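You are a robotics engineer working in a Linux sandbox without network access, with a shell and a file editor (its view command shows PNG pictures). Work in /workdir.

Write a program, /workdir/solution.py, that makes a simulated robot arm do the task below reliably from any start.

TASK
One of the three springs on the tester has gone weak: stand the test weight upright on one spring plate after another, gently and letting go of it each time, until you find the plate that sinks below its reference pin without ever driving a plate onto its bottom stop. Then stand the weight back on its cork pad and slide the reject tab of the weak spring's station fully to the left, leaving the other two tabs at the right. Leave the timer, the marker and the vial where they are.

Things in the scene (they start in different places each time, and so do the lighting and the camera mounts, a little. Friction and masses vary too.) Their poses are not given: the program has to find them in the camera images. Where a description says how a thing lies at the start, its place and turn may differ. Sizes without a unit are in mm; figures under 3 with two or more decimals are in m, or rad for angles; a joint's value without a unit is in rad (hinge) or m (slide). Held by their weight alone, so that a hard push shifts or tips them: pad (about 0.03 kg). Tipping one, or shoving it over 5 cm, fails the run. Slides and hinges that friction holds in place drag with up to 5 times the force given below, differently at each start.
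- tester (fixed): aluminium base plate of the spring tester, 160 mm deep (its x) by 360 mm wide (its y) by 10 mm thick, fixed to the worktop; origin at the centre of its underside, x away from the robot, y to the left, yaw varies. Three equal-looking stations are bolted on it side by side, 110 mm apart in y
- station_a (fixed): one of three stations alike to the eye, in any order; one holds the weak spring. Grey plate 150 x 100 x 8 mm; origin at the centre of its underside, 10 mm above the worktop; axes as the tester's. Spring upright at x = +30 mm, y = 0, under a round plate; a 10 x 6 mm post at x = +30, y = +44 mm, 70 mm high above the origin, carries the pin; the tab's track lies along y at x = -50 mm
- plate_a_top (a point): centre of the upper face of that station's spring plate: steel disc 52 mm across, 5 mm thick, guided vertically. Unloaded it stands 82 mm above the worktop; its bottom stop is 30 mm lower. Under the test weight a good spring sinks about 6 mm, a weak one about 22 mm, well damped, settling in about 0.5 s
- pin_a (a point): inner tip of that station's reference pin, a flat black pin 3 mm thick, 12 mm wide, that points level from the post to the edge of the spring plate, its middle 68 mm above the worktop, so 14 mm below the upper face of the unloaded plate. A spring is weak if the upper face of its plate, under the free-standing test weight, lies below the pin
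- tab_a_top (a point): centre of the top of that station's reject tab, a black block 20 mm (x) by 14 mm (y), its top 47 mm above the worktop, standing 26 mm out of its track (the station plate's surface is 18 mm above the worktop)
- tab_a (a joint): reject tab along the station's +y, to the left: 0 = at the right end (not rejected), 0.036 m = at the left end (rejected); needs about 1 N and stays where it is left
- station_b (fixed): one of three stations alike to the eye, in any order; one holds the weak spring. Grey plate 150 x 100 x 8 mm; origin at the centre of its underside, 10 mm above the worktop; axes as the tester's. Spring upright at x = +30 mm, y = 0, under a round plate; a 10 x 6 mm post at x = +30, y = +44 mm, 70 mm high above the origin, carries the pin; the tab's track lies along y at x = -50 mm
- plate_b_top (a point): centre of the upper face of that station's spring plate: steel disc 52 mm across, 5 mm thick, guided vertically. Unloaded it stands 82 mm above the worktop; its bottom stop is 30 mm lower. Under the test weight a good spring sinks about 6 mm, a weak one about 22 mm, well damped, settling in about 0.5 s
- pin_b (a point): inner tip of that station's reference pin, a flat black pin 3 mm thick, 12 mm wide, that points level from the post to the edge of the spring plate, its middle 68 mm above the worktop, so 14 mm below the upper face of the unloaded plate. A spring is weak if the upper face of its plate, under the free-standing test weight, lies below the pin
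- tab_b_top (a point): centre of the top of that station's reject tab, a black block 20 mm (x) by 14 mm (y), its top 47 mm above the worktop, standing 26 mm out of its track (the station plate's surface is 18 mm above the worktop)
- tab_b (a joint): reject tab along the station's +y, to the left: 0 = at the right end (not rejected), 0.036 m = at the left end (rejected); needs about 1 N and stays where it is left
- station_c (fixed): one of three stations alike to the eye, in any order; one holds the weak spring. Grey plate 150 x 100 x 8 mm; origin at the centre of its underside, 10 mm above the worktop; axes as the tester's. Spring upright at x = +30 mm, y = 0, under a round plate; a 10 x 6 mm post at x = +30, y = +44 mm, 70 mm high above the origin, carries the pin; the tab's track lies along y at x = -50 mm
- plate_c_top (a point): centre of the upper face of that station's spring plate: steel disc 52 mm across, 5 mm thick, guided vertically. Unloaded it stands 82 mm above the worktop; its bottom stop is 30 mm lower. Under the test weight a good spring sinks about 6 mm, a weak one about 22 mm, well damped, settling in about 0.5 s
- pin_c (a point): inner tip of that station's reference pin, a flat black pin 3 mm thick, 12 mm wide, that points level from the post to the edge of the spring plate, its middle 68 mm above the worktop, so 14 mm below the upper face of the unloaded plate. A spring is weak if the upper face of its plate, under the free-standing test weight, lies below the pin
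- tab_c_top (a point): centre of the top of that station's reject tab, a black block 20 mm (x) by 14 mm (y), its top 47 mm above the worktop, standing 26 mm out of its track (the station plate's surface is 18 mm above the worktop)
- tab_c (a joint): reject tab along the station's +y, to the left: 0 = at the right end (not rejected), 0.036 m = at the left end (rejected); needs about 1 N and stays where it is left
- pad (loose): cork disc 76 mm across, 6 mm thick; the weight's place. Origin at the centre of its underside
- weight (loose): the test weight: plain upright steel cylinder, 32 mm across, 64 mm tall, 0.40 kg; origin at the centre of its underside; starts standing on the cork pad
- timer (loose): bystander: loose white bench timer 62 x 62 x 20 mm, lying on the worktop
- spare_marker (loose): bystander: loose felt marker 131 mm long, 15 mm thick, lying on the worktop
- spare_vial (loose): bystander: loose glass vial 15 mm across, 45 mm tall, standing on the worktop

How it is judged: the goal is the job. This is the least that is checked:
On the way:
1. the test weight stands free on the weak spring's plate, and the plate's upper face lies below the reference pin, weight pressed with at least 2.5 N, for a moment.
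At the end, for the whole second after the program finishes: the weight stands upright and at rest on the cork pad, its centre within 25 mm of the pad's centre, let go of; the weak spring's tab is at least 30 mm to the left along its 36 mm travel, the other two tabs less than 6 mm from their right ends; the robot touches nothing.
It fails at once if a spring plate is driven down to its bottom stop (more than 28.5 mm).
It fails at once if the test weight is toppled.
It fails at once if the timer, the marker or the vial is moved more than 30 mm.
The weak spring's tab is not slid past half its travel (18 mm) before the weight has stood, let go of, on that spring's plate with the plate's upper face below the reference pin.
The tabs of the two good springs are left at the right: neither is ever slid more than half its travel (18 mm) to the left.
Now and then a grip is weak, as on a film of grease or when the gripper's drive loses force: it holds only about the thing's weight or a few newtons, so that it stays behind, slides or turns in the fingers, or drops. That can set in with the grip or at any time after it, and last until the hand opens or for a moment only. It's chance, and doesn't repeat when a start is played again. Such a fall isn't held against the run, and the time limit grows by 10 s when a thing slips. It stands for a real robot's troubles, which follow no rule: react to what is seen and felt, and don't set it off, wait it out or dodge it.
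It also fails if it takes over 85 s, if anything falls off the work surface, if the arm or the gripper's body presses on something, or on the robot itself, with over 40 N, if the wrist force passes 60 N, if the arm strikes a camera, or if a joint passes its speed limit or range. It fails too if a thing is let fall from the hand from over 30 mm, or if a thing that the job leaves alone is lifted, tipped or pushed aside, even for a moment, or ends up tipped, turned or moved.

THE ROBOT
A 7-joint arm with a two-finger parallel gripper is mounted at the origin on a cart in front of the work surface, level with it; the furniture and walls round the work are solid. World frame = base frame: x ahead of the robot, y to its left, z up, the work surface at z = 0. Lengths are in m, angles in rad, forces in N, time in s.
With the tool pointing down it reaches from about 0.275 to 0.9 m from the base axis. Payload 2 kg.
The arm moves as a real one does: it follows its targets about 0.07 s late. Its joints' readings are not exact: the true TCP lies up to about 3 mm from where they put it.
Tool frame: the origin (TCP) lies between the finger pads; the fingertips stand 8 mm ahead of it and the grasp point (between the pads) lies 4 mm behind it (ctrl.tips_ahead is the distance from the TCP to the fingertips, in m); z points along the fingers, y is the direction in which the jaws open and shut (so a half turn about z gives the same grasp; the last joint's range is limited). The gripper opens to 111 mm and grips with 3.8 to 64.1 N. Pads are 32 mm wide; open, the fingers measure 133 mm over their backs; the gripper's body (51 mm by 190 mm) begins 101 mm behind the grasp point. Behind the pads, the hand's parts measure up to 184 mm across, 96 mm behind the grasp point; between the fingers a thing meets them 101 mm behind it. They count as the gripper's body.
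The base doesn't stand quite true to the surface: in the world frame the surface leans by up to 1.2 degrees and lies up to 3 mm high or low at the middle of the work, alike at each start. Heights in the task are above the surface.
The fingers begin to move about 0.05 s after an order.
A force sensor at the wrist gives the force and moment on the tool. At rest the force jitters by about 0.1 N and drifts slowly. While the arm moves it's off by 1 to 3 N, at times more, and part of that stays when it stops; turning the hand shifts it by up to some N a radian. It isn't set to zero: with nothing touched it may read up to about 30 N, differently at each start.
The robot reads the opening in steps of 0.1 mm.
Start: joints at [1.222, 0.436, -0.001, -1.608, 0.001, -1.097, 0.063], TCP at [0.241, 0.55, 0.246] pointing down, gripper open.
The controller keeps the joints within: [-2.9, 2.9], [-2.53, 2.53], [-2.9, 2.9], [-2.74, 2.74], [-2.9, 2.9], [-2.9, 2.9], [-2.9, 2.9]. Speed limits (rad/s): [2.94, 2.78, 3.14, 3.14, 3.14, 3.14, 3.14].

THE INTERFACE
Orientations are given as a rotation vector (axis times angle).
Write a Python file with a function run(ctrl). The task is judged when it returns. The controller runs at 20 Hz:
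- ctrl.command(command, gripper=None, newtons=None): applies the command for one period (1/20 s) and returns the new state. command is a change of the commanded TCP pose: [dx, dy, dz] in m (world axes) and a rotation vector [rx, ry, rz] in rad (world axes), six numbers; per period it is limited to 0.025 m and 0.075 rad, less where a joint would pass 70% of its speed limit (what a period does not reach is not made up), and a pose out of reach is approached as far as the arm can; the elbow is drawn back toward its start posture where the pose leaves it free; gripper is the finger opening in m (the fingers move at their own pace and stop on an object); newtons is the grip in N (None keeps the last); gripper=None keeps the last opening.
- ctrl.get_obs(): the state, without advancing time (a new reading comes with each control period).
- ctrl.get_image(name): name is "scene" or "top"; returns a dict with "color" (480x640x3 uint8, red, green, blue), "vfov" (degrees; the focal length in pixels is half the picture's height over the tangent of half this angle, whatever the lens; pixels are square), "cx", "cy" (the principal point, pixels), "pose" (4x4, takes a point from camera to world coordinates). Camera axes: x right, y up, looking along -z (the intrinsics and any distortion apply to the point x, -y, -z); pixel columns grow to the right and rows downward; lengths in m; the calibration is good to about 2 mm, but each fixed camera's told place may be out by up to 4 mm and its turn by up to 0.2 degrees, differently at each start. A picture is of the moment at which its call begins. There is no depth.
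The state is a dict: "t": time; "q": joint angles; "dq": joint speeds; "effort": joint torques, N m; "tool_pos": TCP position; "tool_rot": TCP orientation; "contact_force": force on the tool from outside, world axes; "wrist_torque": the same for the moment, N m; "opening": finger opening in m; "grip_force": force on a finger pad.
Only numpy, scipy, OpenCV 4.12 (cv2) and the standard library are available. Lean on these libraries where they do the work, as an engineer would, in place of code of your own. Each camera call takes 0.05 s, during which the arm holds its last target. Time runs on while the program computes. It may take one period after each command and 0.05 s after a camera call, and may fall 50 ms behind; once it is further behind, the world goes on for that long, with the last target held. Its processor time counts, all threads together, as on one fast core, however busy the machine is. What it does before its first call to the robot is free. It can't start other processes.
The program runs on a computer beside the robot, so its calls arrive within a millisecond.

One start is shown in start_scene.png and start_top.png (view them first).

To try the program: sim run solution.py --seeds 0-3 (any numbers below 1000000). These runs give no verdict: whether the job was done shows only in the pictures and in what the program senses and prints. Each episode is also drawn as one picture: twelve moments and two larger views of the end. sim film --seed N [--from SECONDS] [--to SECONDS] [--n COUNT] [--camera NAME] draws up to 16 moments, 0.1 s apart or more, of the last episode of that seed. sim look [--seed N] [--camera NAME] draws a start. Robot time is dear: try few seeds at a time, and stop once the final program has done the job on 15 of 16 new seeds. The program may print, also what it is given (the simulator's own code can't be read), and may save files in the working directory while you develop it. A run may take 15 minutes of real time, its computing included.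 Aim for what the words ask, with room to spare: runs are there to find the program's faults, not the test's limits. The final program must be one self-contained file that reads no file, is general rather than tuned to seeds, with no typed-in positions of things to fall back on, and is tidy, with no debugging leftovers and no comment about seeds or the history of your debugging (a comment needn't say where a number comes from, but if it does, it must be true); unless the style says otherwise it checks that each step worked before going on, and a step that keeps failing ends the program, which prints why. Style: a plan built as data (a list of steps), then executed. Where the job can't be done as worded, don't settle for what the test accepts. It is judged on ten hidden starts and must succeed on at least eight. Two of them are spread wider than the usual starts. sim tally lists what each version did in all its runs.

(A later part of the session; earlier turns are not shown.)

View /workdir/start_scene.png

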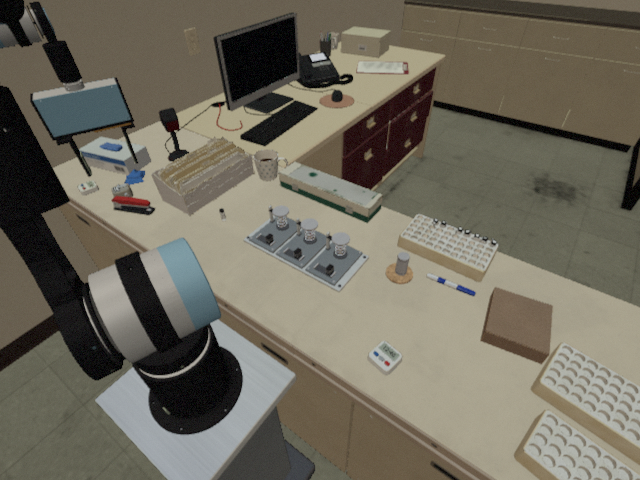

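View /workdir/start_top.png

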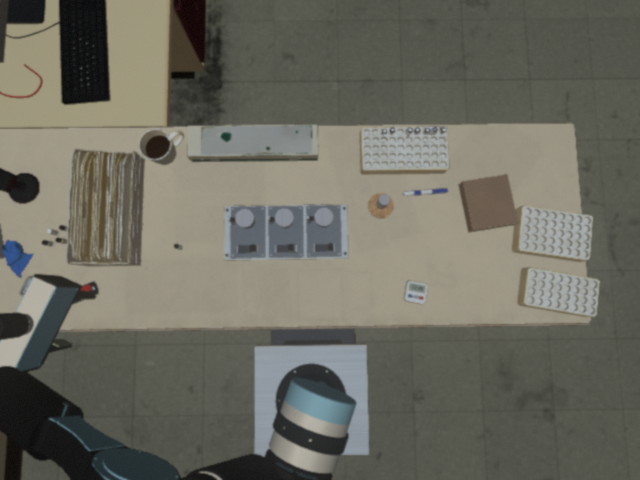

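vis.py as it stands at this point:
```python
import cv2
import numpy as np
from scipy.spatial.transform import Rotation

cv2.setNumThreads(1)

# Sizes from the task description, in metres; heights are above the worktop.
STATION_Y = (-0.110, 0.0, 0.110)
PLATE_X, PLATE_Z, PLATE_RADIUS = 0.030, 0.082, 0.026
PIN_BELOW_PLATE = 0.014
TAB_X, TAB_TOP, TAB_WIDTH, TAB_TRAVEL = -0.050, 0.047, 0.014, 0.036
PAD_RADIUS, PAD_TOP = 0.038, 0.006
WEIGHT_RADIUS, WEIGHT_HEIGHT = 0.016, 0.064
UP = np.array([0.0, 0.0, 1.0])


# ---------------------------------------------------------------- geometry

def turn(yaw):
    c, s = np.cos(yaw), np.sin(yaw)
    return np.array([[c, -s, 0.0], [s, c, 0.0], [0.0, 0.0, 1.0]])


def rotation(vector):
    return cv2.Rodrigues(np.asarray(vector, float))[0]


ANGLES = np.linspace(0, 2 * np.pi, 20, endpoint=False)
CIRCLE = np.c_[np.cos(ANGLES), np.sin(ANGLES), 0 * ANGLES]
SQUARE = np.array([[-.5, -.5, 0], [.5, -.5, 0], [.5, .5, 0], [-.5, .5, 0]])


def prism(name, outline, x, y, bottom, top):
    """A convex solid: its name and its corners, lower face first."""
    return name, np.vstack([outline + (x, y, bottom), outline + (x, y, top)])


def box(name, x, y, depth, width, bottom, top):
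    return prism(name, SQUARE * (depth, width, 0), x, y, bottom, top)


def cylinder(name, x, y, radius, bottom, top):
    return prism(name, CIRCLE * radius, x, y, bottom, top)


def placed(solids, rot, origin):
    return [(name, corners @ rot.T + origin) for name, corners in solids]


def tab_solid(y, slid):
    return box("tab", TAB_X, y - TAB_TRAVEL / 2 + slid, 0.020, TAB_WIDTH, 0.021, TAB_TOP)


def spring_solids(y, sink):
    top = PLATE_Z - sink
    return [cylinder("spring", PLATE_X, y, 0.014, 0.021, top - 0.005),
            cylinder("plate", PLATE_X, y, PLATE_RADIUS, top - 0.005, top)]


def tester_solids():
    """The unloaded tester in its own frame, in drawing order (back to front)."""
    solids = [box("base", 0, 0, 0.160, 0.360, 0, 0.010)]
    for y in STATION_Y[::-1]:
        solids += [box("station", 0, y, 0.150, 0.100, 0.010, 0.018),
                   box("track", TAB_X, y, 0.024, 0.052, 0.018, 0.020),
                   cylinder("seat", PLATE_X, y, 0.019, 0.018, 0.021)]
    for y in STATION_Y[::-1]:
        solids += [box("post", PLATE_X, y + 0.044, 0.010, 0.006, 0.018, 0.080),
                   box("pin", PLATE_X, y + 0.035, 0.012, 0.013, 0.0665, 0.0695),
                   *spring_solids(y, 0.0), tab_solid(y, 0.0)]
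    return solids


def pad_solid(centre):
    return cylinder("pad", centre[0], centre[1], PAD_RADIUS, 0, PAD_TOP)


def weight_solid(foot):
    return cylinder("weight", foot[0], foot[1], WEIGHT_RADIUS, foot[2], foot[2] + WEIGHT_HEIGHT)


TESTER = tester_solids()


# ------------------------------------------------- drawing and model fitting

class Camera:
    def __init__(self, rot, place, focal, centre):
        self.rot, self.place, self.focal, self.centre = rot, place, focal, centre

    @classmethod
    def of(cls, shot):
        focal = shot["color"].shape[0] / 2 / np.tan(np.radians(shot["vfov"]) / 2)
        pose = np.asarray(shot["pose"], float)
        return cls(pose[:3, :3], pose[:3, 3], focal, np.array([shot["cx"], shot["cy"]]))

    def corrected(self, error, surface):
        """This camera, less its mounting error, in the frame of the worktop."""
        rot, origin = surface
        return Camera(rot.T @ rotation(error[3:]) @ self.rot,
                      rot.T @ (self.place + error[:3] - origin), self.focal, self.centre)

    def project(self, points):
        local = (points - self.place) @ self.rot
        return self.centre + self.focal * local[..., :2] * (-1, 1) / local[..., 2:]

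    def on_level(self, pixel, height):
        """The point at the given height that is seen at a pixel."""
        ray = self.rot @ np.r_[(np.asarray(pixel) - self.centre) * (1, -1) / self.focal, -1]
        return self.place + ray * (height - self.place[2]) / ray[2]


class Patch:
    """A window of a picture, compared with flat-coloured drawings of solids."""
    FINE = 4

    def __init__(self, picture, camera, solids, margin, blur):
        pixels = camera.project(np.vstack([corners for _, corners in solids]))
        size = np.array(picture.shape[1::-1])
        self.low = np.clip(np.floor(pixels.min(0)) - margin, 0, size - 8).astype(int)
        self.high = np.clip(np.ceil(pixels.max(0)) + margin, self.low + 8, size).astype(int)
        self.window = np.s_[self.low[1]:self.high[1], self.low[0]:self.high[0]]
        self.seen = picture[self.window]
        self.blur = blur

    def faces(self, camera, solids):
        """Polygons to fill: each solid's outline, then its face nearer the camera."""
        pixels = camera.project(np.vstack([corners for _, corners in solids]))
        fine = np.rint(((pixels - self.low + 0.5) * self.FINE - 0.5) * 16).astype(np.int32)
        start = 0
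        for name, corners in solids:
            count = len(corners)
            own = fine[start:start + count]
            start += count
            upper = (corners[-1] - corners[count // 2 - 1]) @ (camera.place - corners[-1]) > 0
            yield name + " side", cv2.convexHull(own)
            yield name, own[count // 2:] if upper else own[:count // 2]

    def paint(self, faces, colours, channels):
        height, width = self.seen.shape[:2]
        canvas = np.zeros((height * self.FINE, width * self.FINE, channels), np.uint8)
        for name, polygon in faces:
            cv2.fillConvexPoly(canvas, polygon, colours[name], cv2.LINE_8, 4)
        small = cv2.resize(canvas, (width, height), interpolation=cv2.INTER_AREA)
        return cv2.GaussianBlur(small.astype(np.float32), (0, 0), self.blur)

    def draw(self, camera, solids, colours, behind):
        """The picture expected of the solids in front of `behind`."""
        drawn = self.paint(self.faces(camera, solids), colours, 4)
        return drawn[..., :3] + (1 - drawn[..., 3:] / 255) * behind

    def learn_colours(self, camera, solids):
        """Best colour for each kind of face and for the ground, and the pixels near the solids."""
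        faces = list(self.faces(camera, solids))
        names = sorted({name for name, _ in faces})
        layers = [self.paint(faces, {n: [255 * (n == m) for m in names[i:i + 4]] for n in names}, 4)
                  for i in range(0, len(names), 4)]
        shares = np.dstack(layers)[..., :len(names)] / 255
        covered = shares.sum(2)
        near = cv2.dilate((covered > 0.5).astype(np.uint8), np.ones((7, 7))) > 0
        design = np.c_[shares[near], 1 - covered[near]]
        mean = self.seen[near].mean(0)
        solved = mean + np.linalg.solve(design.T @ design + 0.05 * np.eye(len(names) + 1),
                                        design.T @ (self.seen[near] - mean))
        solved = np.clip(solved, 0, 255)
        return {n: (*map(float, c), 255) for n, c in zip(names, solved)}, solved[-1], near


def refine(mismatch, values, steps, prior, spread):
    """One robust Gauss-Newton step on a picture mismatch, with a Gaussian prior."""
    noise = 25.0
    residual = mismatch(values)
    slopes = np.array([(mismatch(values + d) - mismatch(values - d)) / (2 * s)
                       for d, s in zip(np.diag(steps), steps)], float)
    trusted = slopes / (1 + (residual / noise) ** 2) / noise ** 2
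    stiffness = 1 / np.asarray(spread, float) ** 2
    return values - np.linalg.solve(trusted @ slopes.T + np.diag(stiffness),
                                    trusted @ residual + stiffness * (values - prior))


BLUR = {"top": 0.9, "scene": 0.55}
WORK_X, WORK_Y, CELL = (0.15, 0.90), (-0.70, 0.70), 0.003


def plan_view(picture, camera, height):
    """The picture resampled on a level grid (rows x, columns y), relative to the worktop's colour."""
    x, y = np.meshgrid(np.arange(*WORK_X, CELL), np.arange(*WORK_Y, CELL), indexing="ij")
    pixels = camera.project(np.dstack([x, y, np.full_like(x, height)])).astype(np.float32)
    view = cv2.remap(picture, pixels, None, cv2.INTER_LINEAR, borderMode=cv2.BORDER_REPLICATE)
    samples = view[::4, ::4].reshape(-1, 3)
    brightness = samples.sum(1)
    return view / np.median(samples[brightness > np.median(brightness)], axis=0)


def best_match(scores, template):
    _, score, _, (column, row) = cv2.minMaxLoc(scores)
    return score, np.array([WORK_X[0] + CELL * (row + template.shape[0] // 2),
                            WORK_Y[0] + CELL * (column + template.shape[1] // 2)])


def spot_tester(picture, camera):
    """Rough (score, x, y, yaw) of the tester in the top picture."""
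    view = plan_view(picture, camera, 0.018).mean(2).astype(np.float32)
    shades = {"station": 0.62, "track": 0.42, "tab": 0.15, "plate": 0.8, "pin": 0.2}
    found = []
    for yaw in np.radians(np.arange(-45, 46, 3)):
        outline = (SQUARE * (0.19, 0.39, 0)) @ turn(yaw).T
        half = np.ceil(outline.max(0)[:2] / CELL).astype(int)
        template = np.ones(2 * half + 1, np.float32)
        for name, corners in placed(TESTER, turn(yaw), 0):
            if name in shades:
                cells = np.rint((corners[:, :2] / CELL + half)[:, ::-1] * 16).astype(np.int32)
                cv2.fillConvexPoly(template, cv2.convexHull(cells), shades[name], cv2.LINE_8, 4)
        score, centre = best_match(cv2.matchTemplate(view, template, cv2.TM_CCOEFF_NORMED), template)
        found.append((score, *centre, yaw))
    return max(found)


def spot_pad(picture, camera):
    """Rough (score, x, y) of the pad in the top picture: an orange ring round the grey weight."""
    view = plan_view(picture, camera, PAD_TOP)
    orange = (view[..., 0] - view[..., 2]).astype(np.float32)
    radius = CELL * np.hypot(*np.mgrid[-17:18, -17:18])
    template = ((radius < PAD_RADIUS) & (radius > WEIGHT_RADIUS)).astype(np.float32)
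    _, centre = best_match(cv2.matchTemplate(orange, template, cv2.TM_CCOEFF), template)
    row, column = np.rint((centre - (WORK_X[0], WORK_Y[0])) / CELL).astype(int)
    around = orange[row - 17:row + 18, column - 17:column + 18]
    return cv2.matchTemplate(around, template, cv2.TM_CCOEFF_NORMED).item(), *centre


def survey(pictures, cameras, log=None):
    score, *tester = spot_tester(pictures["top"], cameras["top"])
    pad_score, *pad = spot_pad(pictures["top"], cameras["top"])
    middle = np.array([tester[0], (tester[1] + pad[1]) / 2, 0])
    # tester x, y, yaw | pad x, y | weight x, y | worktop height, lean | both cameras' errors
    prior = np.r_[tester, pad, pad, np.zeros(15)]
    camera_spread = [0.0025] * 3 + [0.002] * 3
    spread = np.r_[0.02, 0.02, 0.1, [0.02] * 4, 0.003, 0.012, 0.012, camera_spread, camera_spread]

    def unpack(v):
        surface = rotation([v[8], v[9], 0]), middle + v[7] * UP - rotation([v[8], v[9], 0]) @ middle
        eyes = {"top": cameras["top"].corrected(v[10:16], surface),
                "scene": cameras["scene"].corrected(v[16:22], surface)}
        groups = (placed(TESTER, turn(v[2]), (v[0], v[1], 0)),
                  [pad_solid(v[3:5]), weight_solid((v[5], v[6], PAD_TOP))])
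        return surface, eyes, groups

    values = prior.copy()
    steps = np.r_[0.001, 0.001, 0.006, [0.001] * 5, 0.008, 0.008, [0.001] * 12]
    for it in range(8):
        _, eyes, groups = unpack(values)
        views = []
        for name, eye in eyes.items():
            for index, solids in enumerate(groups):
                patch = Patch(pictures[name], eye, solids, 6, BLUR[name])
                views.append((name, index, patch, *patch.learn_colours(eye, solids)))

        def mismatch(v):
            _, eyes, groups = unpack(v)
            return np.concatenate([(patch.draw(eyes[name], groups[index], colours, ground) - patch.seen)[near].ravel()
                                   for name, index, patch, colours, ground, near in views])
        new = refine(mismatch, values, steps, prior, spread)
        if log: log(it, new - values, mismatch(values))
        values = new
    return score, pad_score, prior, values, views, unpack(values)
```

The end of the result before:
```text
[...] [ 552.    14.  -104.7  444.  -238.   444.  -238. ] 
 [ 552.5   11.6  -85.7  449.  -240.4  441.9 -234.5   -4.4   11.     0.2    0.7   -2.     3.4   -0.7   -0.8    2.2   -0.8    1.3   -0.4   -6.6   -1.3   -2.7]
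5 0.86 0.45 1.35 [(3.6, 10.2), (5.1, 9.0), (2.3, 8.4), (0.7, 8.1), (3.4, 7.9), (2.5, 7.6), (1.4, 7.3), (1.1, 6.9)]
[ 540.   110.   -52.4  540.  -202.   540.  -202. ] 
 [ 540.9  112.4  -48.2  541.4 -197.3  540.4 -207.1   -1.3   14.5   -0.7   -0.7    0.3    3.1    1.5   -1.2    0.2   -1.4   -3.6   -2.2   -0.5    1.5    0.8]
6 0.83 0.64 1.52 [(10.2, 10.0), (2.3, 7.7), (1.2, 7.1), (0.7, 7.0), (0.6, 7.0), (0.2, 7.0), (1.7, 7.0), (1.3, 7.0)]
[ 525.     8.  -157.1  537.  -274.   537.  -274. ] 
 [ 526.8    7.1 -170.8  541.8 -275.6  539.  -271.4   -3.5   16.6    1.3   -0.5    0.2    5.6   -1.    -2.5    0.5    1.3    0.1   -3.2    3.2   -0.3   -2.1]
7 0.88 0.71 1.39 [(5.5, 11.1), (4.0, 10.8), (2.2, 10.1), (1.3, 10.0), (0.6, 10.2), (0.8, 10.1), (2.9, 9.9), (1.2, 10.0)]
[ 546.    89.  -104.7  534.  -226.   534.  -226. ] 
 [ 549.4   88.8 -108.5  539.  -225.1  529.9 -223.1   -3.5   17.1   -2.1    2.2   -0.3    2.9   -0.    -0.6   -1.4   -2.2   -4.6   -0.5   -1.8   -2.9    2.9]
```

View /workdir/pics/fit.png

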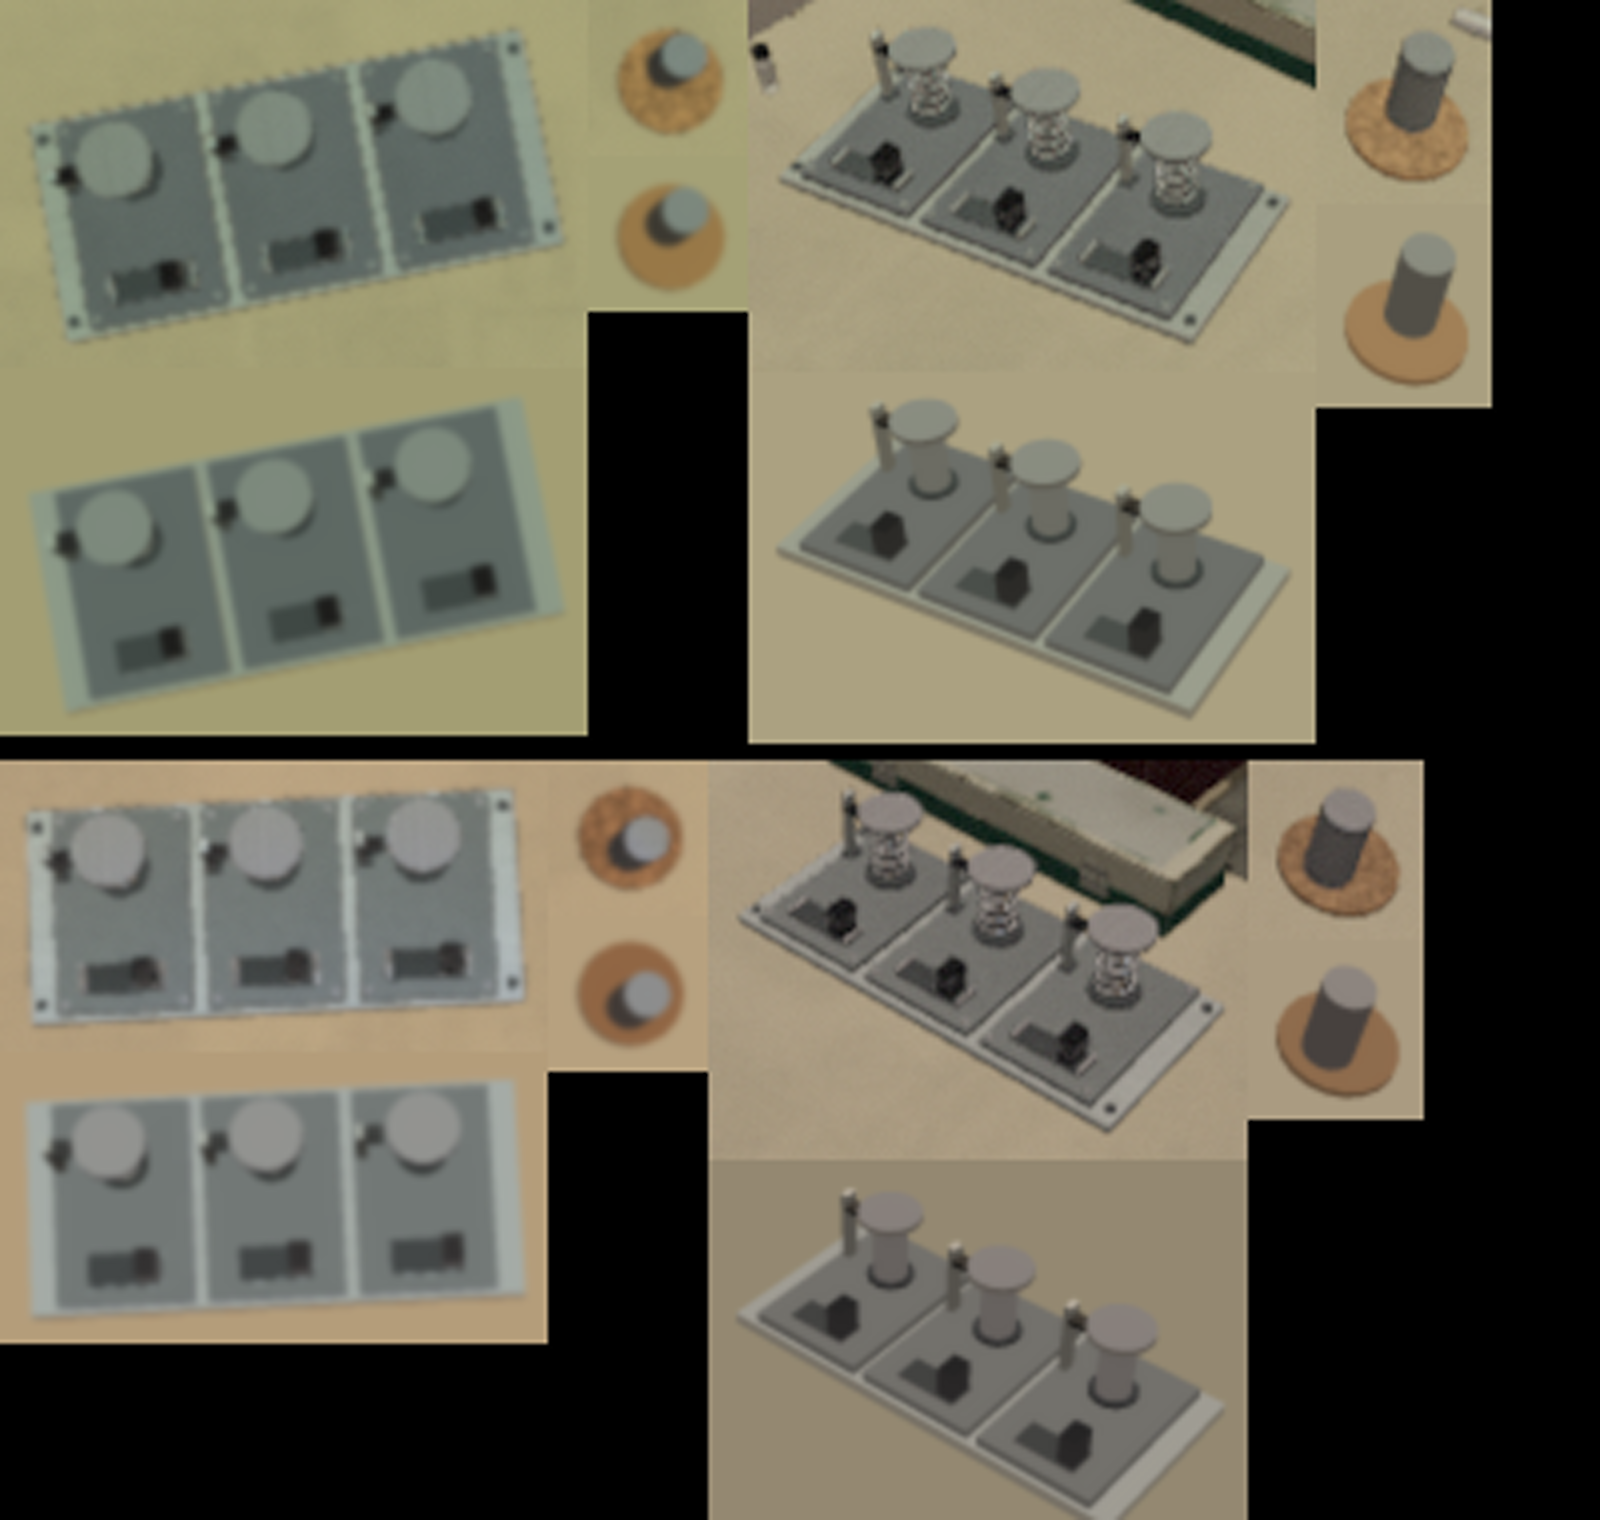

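```bash
cd /workdir; python3 - <<'E'
s=open('vis.py').read()
s=s.replace("from scipy.spatial.transform import Rotation","from scipy.optimize import least_squares\nfrom scipy.spatial.transform import Rotation")
a=s.index("    def learn_colours"); b=s.index("def refine")
s=s[:a]+'''    def learn_colours(self, camera, solids):
        """Best colour for each kind of face and for the ground, and the pixels near the solids."""
        faces = list(self.faces(camera, solids))
        names = sorted({name for name, _ in faces})
        layers = [self.paint(faces, {n: [255 * (n == m) for m in names[i:i + 4]] for n in names})
                  for i in range(0, len(names), 4)]
        shares = np.dstack(layers)[..., :len(names)] / 255
        covered = shares.sum(2)
        near = cv2.dilate((covered > 0.5).astype(np.uint8), np.ones((7, 7))) > 0
        ground = np.median(self.seen[covered < 0.01], axis=0)
        design = shares[near]
        solved = ground + np.linalg.solve(design.T @ design + 0.05 * np.eye(len(names)),
                                          design.T @ (self.seen[near] - ground))
        colours = {n: (*map(float, c), 255) for n, c in zip(names, np.clip(solved, 0, 255))}
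        return colours, ground, near


'''+s[b:]
s=s.replace("def paint(self, faces, colours, channels)","def paint(self, faces, colours)").replace("self.FINE, channels)","self.FINE, 4)").replace("solids), colours, 4)","solids), colours)")
a=s.index("def spot_pad")
s=s[:a]+'''def spot_pad(pictures, cameras):
    """Rough (score, x, y) of the pad: an orange disc in the same place in both pictures."""
    radius = CELL * np.hypot(*np.mgrid[-17:18, -17:18])
    template = ((radius < PAD_RADIUS) * np.where(radius < WEIGHT_RADIUS, 0.3, 1)).astype(np.float32)
    scores = 0
    for name in pictures:
        view = plan_view(pictures[name], cameras[name], PAD_TOP)
        orange = np.clip(view[..., 0] - view[..., 2], 0.03, 0.3).astype(np.float32)
        likeness = cv2.matchTemplate(orange, template, cv2.TM_CCOEFF_NORMED)
        contrast = cv2.matchTemplate(orange, template, cv2.TM_CCOEFF) / (template.var() * template.size)
        scores = scores + likeness * np.clip(contrast / 0.05, 0, 1) / len(pictures)
    score, centre = best_match(scores, template)
    return (score, *centre)


def fit_fresh(picture, camera, blur, build, guess, steps, spread):
    """Fit the parameters of `build`, a function giving solids whose colours are not yet known."""
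    values = np.array(guess, float)
    for _ in range(12):
        patch = Patch(picture, camera, build(values), 6, blur)
        colours, ground, near = patch.learn_colours(camera, build(values))

        def mismatch(v):
            return (patch.draw(camera, build(v), colours, ground) - patch.seen)[near].ravel()

        previous, values = values, refine(mismatch, values, steps, guess, spread)
        if np.all(np.abs(values - previous) < 0.1 * np.asarray(steps)):
            break
    return values, 1 - np.mean(mismatch(values) ** 2) / patch.seen[near].var(0).mean()


LANDMARKS = np.array([(x, y, z) for y in STATION_Y
                      for x, z in ((PLATE_X, 0.050), (TAB_X, 0.020))])


def landmarks(tester_rot, tester_xy, pad_xy, weight_xy):
    return np.vstack([LANDMARKS @ tester_rot.T + (*tester_xy, 0), (*pad_xy, PAD_TOP),
                      (*weight_xy, PAD_TOP + WEIGHT_HEIGHT / 2)])


def sight_landmarks(picture, camera, blur, tester, pad):
    """Pixels of the landmarks in one picture, and the share of the picture the worse fit explains."""
    def attitude(v):
        return turn(v[2]) @ rotation([v[3], 0, 0])

    t, tester_quality = fit_fresh(
        picture, camera, blur, lambda v: placed(TESTER, attitude(v), (v[0], v[1], 0)),
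        (*tester, 0), (0.0015, 0.0015, 0.01, 0.015), (0.03, 0.03, 0.1, 0.02))
    p, pad_quality = fit_fresh(
        picture, camera, blur, lambda v: [pad_solid(v), weight_solid((v[2], v[3], PAD_TOP))],
        (*pad, *pad), [0.0015] * 4, [0.03] * 4)
    print(t*1e3,p*1e3,round(tester_quality,2),round(pad_quality,2))
    return (camera.project(landmarks(attitude(t), t[:2], p[:2], p[2:])),
            min(tester_quality, pad_quality))


def adjust(cameras, sightings, tester, pad):
    """Layout, worktop plane and camera errors that best explain both cameras' landmarks."""
    middle = np.array([tester[0], (tester[1] + pad[1]) / 2, 0])
    spread = np.r_[0.003, 0.015, 0.015, np.tile([0.0025] * 3 + [0.002] * 3, 2)]

    def unpack(v):
        lean = rotation([v[8], v[9], 0])
        surface = lean, middle + v[7] * UP - lean @ middle
        return surface, {"top": cameras["top"].corrected(v[10:16], surface),
                         "scene": cameras["scene"].corrected(v[16:22], surface)}

    def errors(v):
        points = landmarks(turn(v[2]), v[:2], v[3:5], v[5:7])
        misses = [(eye.project(points) - sightings[name]).ravel() / 0.2
                  for name, eye in unpack(v)[1].items()]
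        return np.concatenate(misses + [v[7:] / spread])

    r = least_squares(errors, np.r_[tester, pad, pad, np.zeros(15)], method="lm")
    v=r.x
    print(v*1e3, np.abs(r.fun[:32]).max()*.2)
    return v[:3], v[3:5], v[5:7], *unpack(v)
'''
open('vis.py','w').write(s)
E
cat > t1.py <<'E'
import pickle,glob,time,sys
from vis import *
np.set_printoptions(precision=1,suppress=True,linewidth=200)
D=[pickle.load(open(f,'rb')) for f in sorted(glob.glob('d/p_*.pkl'))]
for k,d in enumerate(D):
    pics={n:np.mean([s['color'] for s in d[n][:2]],0).astype(np.float32) for n in ('top','scene')}
    cams={n:Camera.of(d[n][0]) for n in pics}
    t=time.process_time()
    s,*tester=spot_tester(pics['top'],cams['top']); ps,*pad=spot_pad(pics,cams)
    print('---',k,round(s,2),round(ps,2),round(time.process_time()-t,2))
    S={n:sight_landmarks(pics[n],cams[n],BLUR[n],tester,pad)[0] for n in pics}
    adjust(cams,S,tester,pad);print(round(time.process_time()-t,2))
E
OMP_NUM_THREADS=1 python3 t1.py
```

```text
--- 0 0.9 0.7 0.1
[453.7 171.3 178.7  14.5] [ 459.8 -279.5  469.3 -278.5] 0.97 0.97
[460.9 170.7 183.8  21.4] [ 462.5 -285.8  471.  -283.9] 0.92 0.95
[ 456.5  169.3  179.4  463.7 -283.3  472.7 -281.1   -1.5   15.8    2.2    1.1   -0.9    1.6   -0.9   -1.2   -0.3   -1.1    0.9   -0.6    0.     0.7    0.8] 0.14762235446363547
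0.42
--- 1 0.82 0.74 0.09
[564.5  65.5  32.1   8.1] [ 479.  -314.1  469.2 -313.6] 0.94 0.97
[566.9  71.8  34.   14. ] [ 478.2 -312.1  467.6 -310.3] 0.51 0.97
[ 564.7   68.    32.2  479.9 -313.1  469.7 -311.4   -1.    11.5   -1.1   -0.1    1.2    1.3    0.9   -0.2   -0.2    0.1   -1.2   -0.6   -0.8    0.2   -0.1] 0.19397851915522324
0.34
--- 2 0.86 0.67 0.09
[ 541.5   80.4 -167.3    5.6] [ 556.5 -370.8  563.4 -368.2] 0.95 0.98
[ 538.8   86.7 -164.    20.3] [ 548.9 -369.8  554.2 -366.4] 0.76 0.77
[ 538.7   82.9 -165.8  555.4 -370.7  561.7 -367.    -2.    16.3   -0.7   -1.5    1.     1.8    0.8    0.9   -0.3    1.5   -1.    -0.4   -0.9   -0.4   -0.4] 0.1432823889195447
0.31
--- 3 0.76 0.71 0.09
[ 529.2   83.5 -198.2    5. ] [ 470.1 -248.4  478.1 -250.6] 0.95 0.97
[ 529.8   87.1 -194.8   24.4] [ 465.2 -250.7  472.6 -252.7] 0.83 0.97
[ 528.2   84.4 -195.8  469.9 -249.6  477.9 -251.    -2.2   21.    -3.4   -0.8    0.2    2.3    0.2    0.3   -0.5    0.8   -0.2   -0.7   -0.8   -0.     0.2] 0.12344043844467478
0.31
--- 4 0.87 0.79 0.09
[549.3  13.7 -88.4  16.5] [ 444.9 -235.   438.8 -231.3] 0.96 0.95
[550.6  16.5 -84.8  14.2] [ 444.7 -236.6  437.5 -231.3] 0.71 0.95
[ 549.2   13.8  -88.1  445.7 -236.5  439.2 -231.5   -0.7   12.3   -4.2   -0.4    0.2    1.6   -0.4   -0.     1.     0.4   -0.2   -1.2   -0.1    0.4   -1.2] 0.2894312720444532
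0.3
--- 5 0.86 0.71 0.09
[539.5 109.5 -49.7   7.6] [ 539.1 -198.8  538.4 -209.6] 0.96 0.98
[548.  120.1 -41.5  27.9] [ 543.6 -194.1  542.3 -204.5] 0.88 0.97
[ 542.   113.3  -47.7  542.7 -196.2  541.8 -206.2   -0.7   17.6    1.     0.9    1.4    1.9    1.4   -1.1   -0.    -0.9   -1.4   -1.5   -1.5    1.    -0.1] 0.16022743628934677
0.43
--- 6 0.83 0.76 0.09
[ 522.8    7.9 -171.5   16.5] [ 536.  -272.   534.2 -269.5] 0.95 0.98
[ 524.9    6.  -168.2   13.9] [ 537.2 -277.8  534.  -274. ] 0.87 0.97
[ 522.6    5.2 -171.4  537.2 -276.1  534.7 -272.5   -0.5   11.5    1.4   -0.3   -0.8    1.9   -1.4   -0.1    0.4    0.3    0.8   -1.5    0.5    0.5   -0.3] 0.23166617210193863
0.33
--- 7 0.88 0.77 0.09
[ 545.4   89.  -108.1    9.9] [ 533.9 -222.1  525.6 -221.9] 0.96 0.98
[ 549.9   91.8 -112.6   18. ] [ 533.7 -223.8  523.9 -222.5] 0.7 0.97
[ 547.    90.4 -109.4  536.3 -222.2  527.3 -220.8   -1.8   17.3    0.7    0.4    0.6    1.2    0.7   -0.6   -1.5   -0.4   -0.6    0.    -0.8    0.2    1.4] 0.16553226405437726
0.28
```

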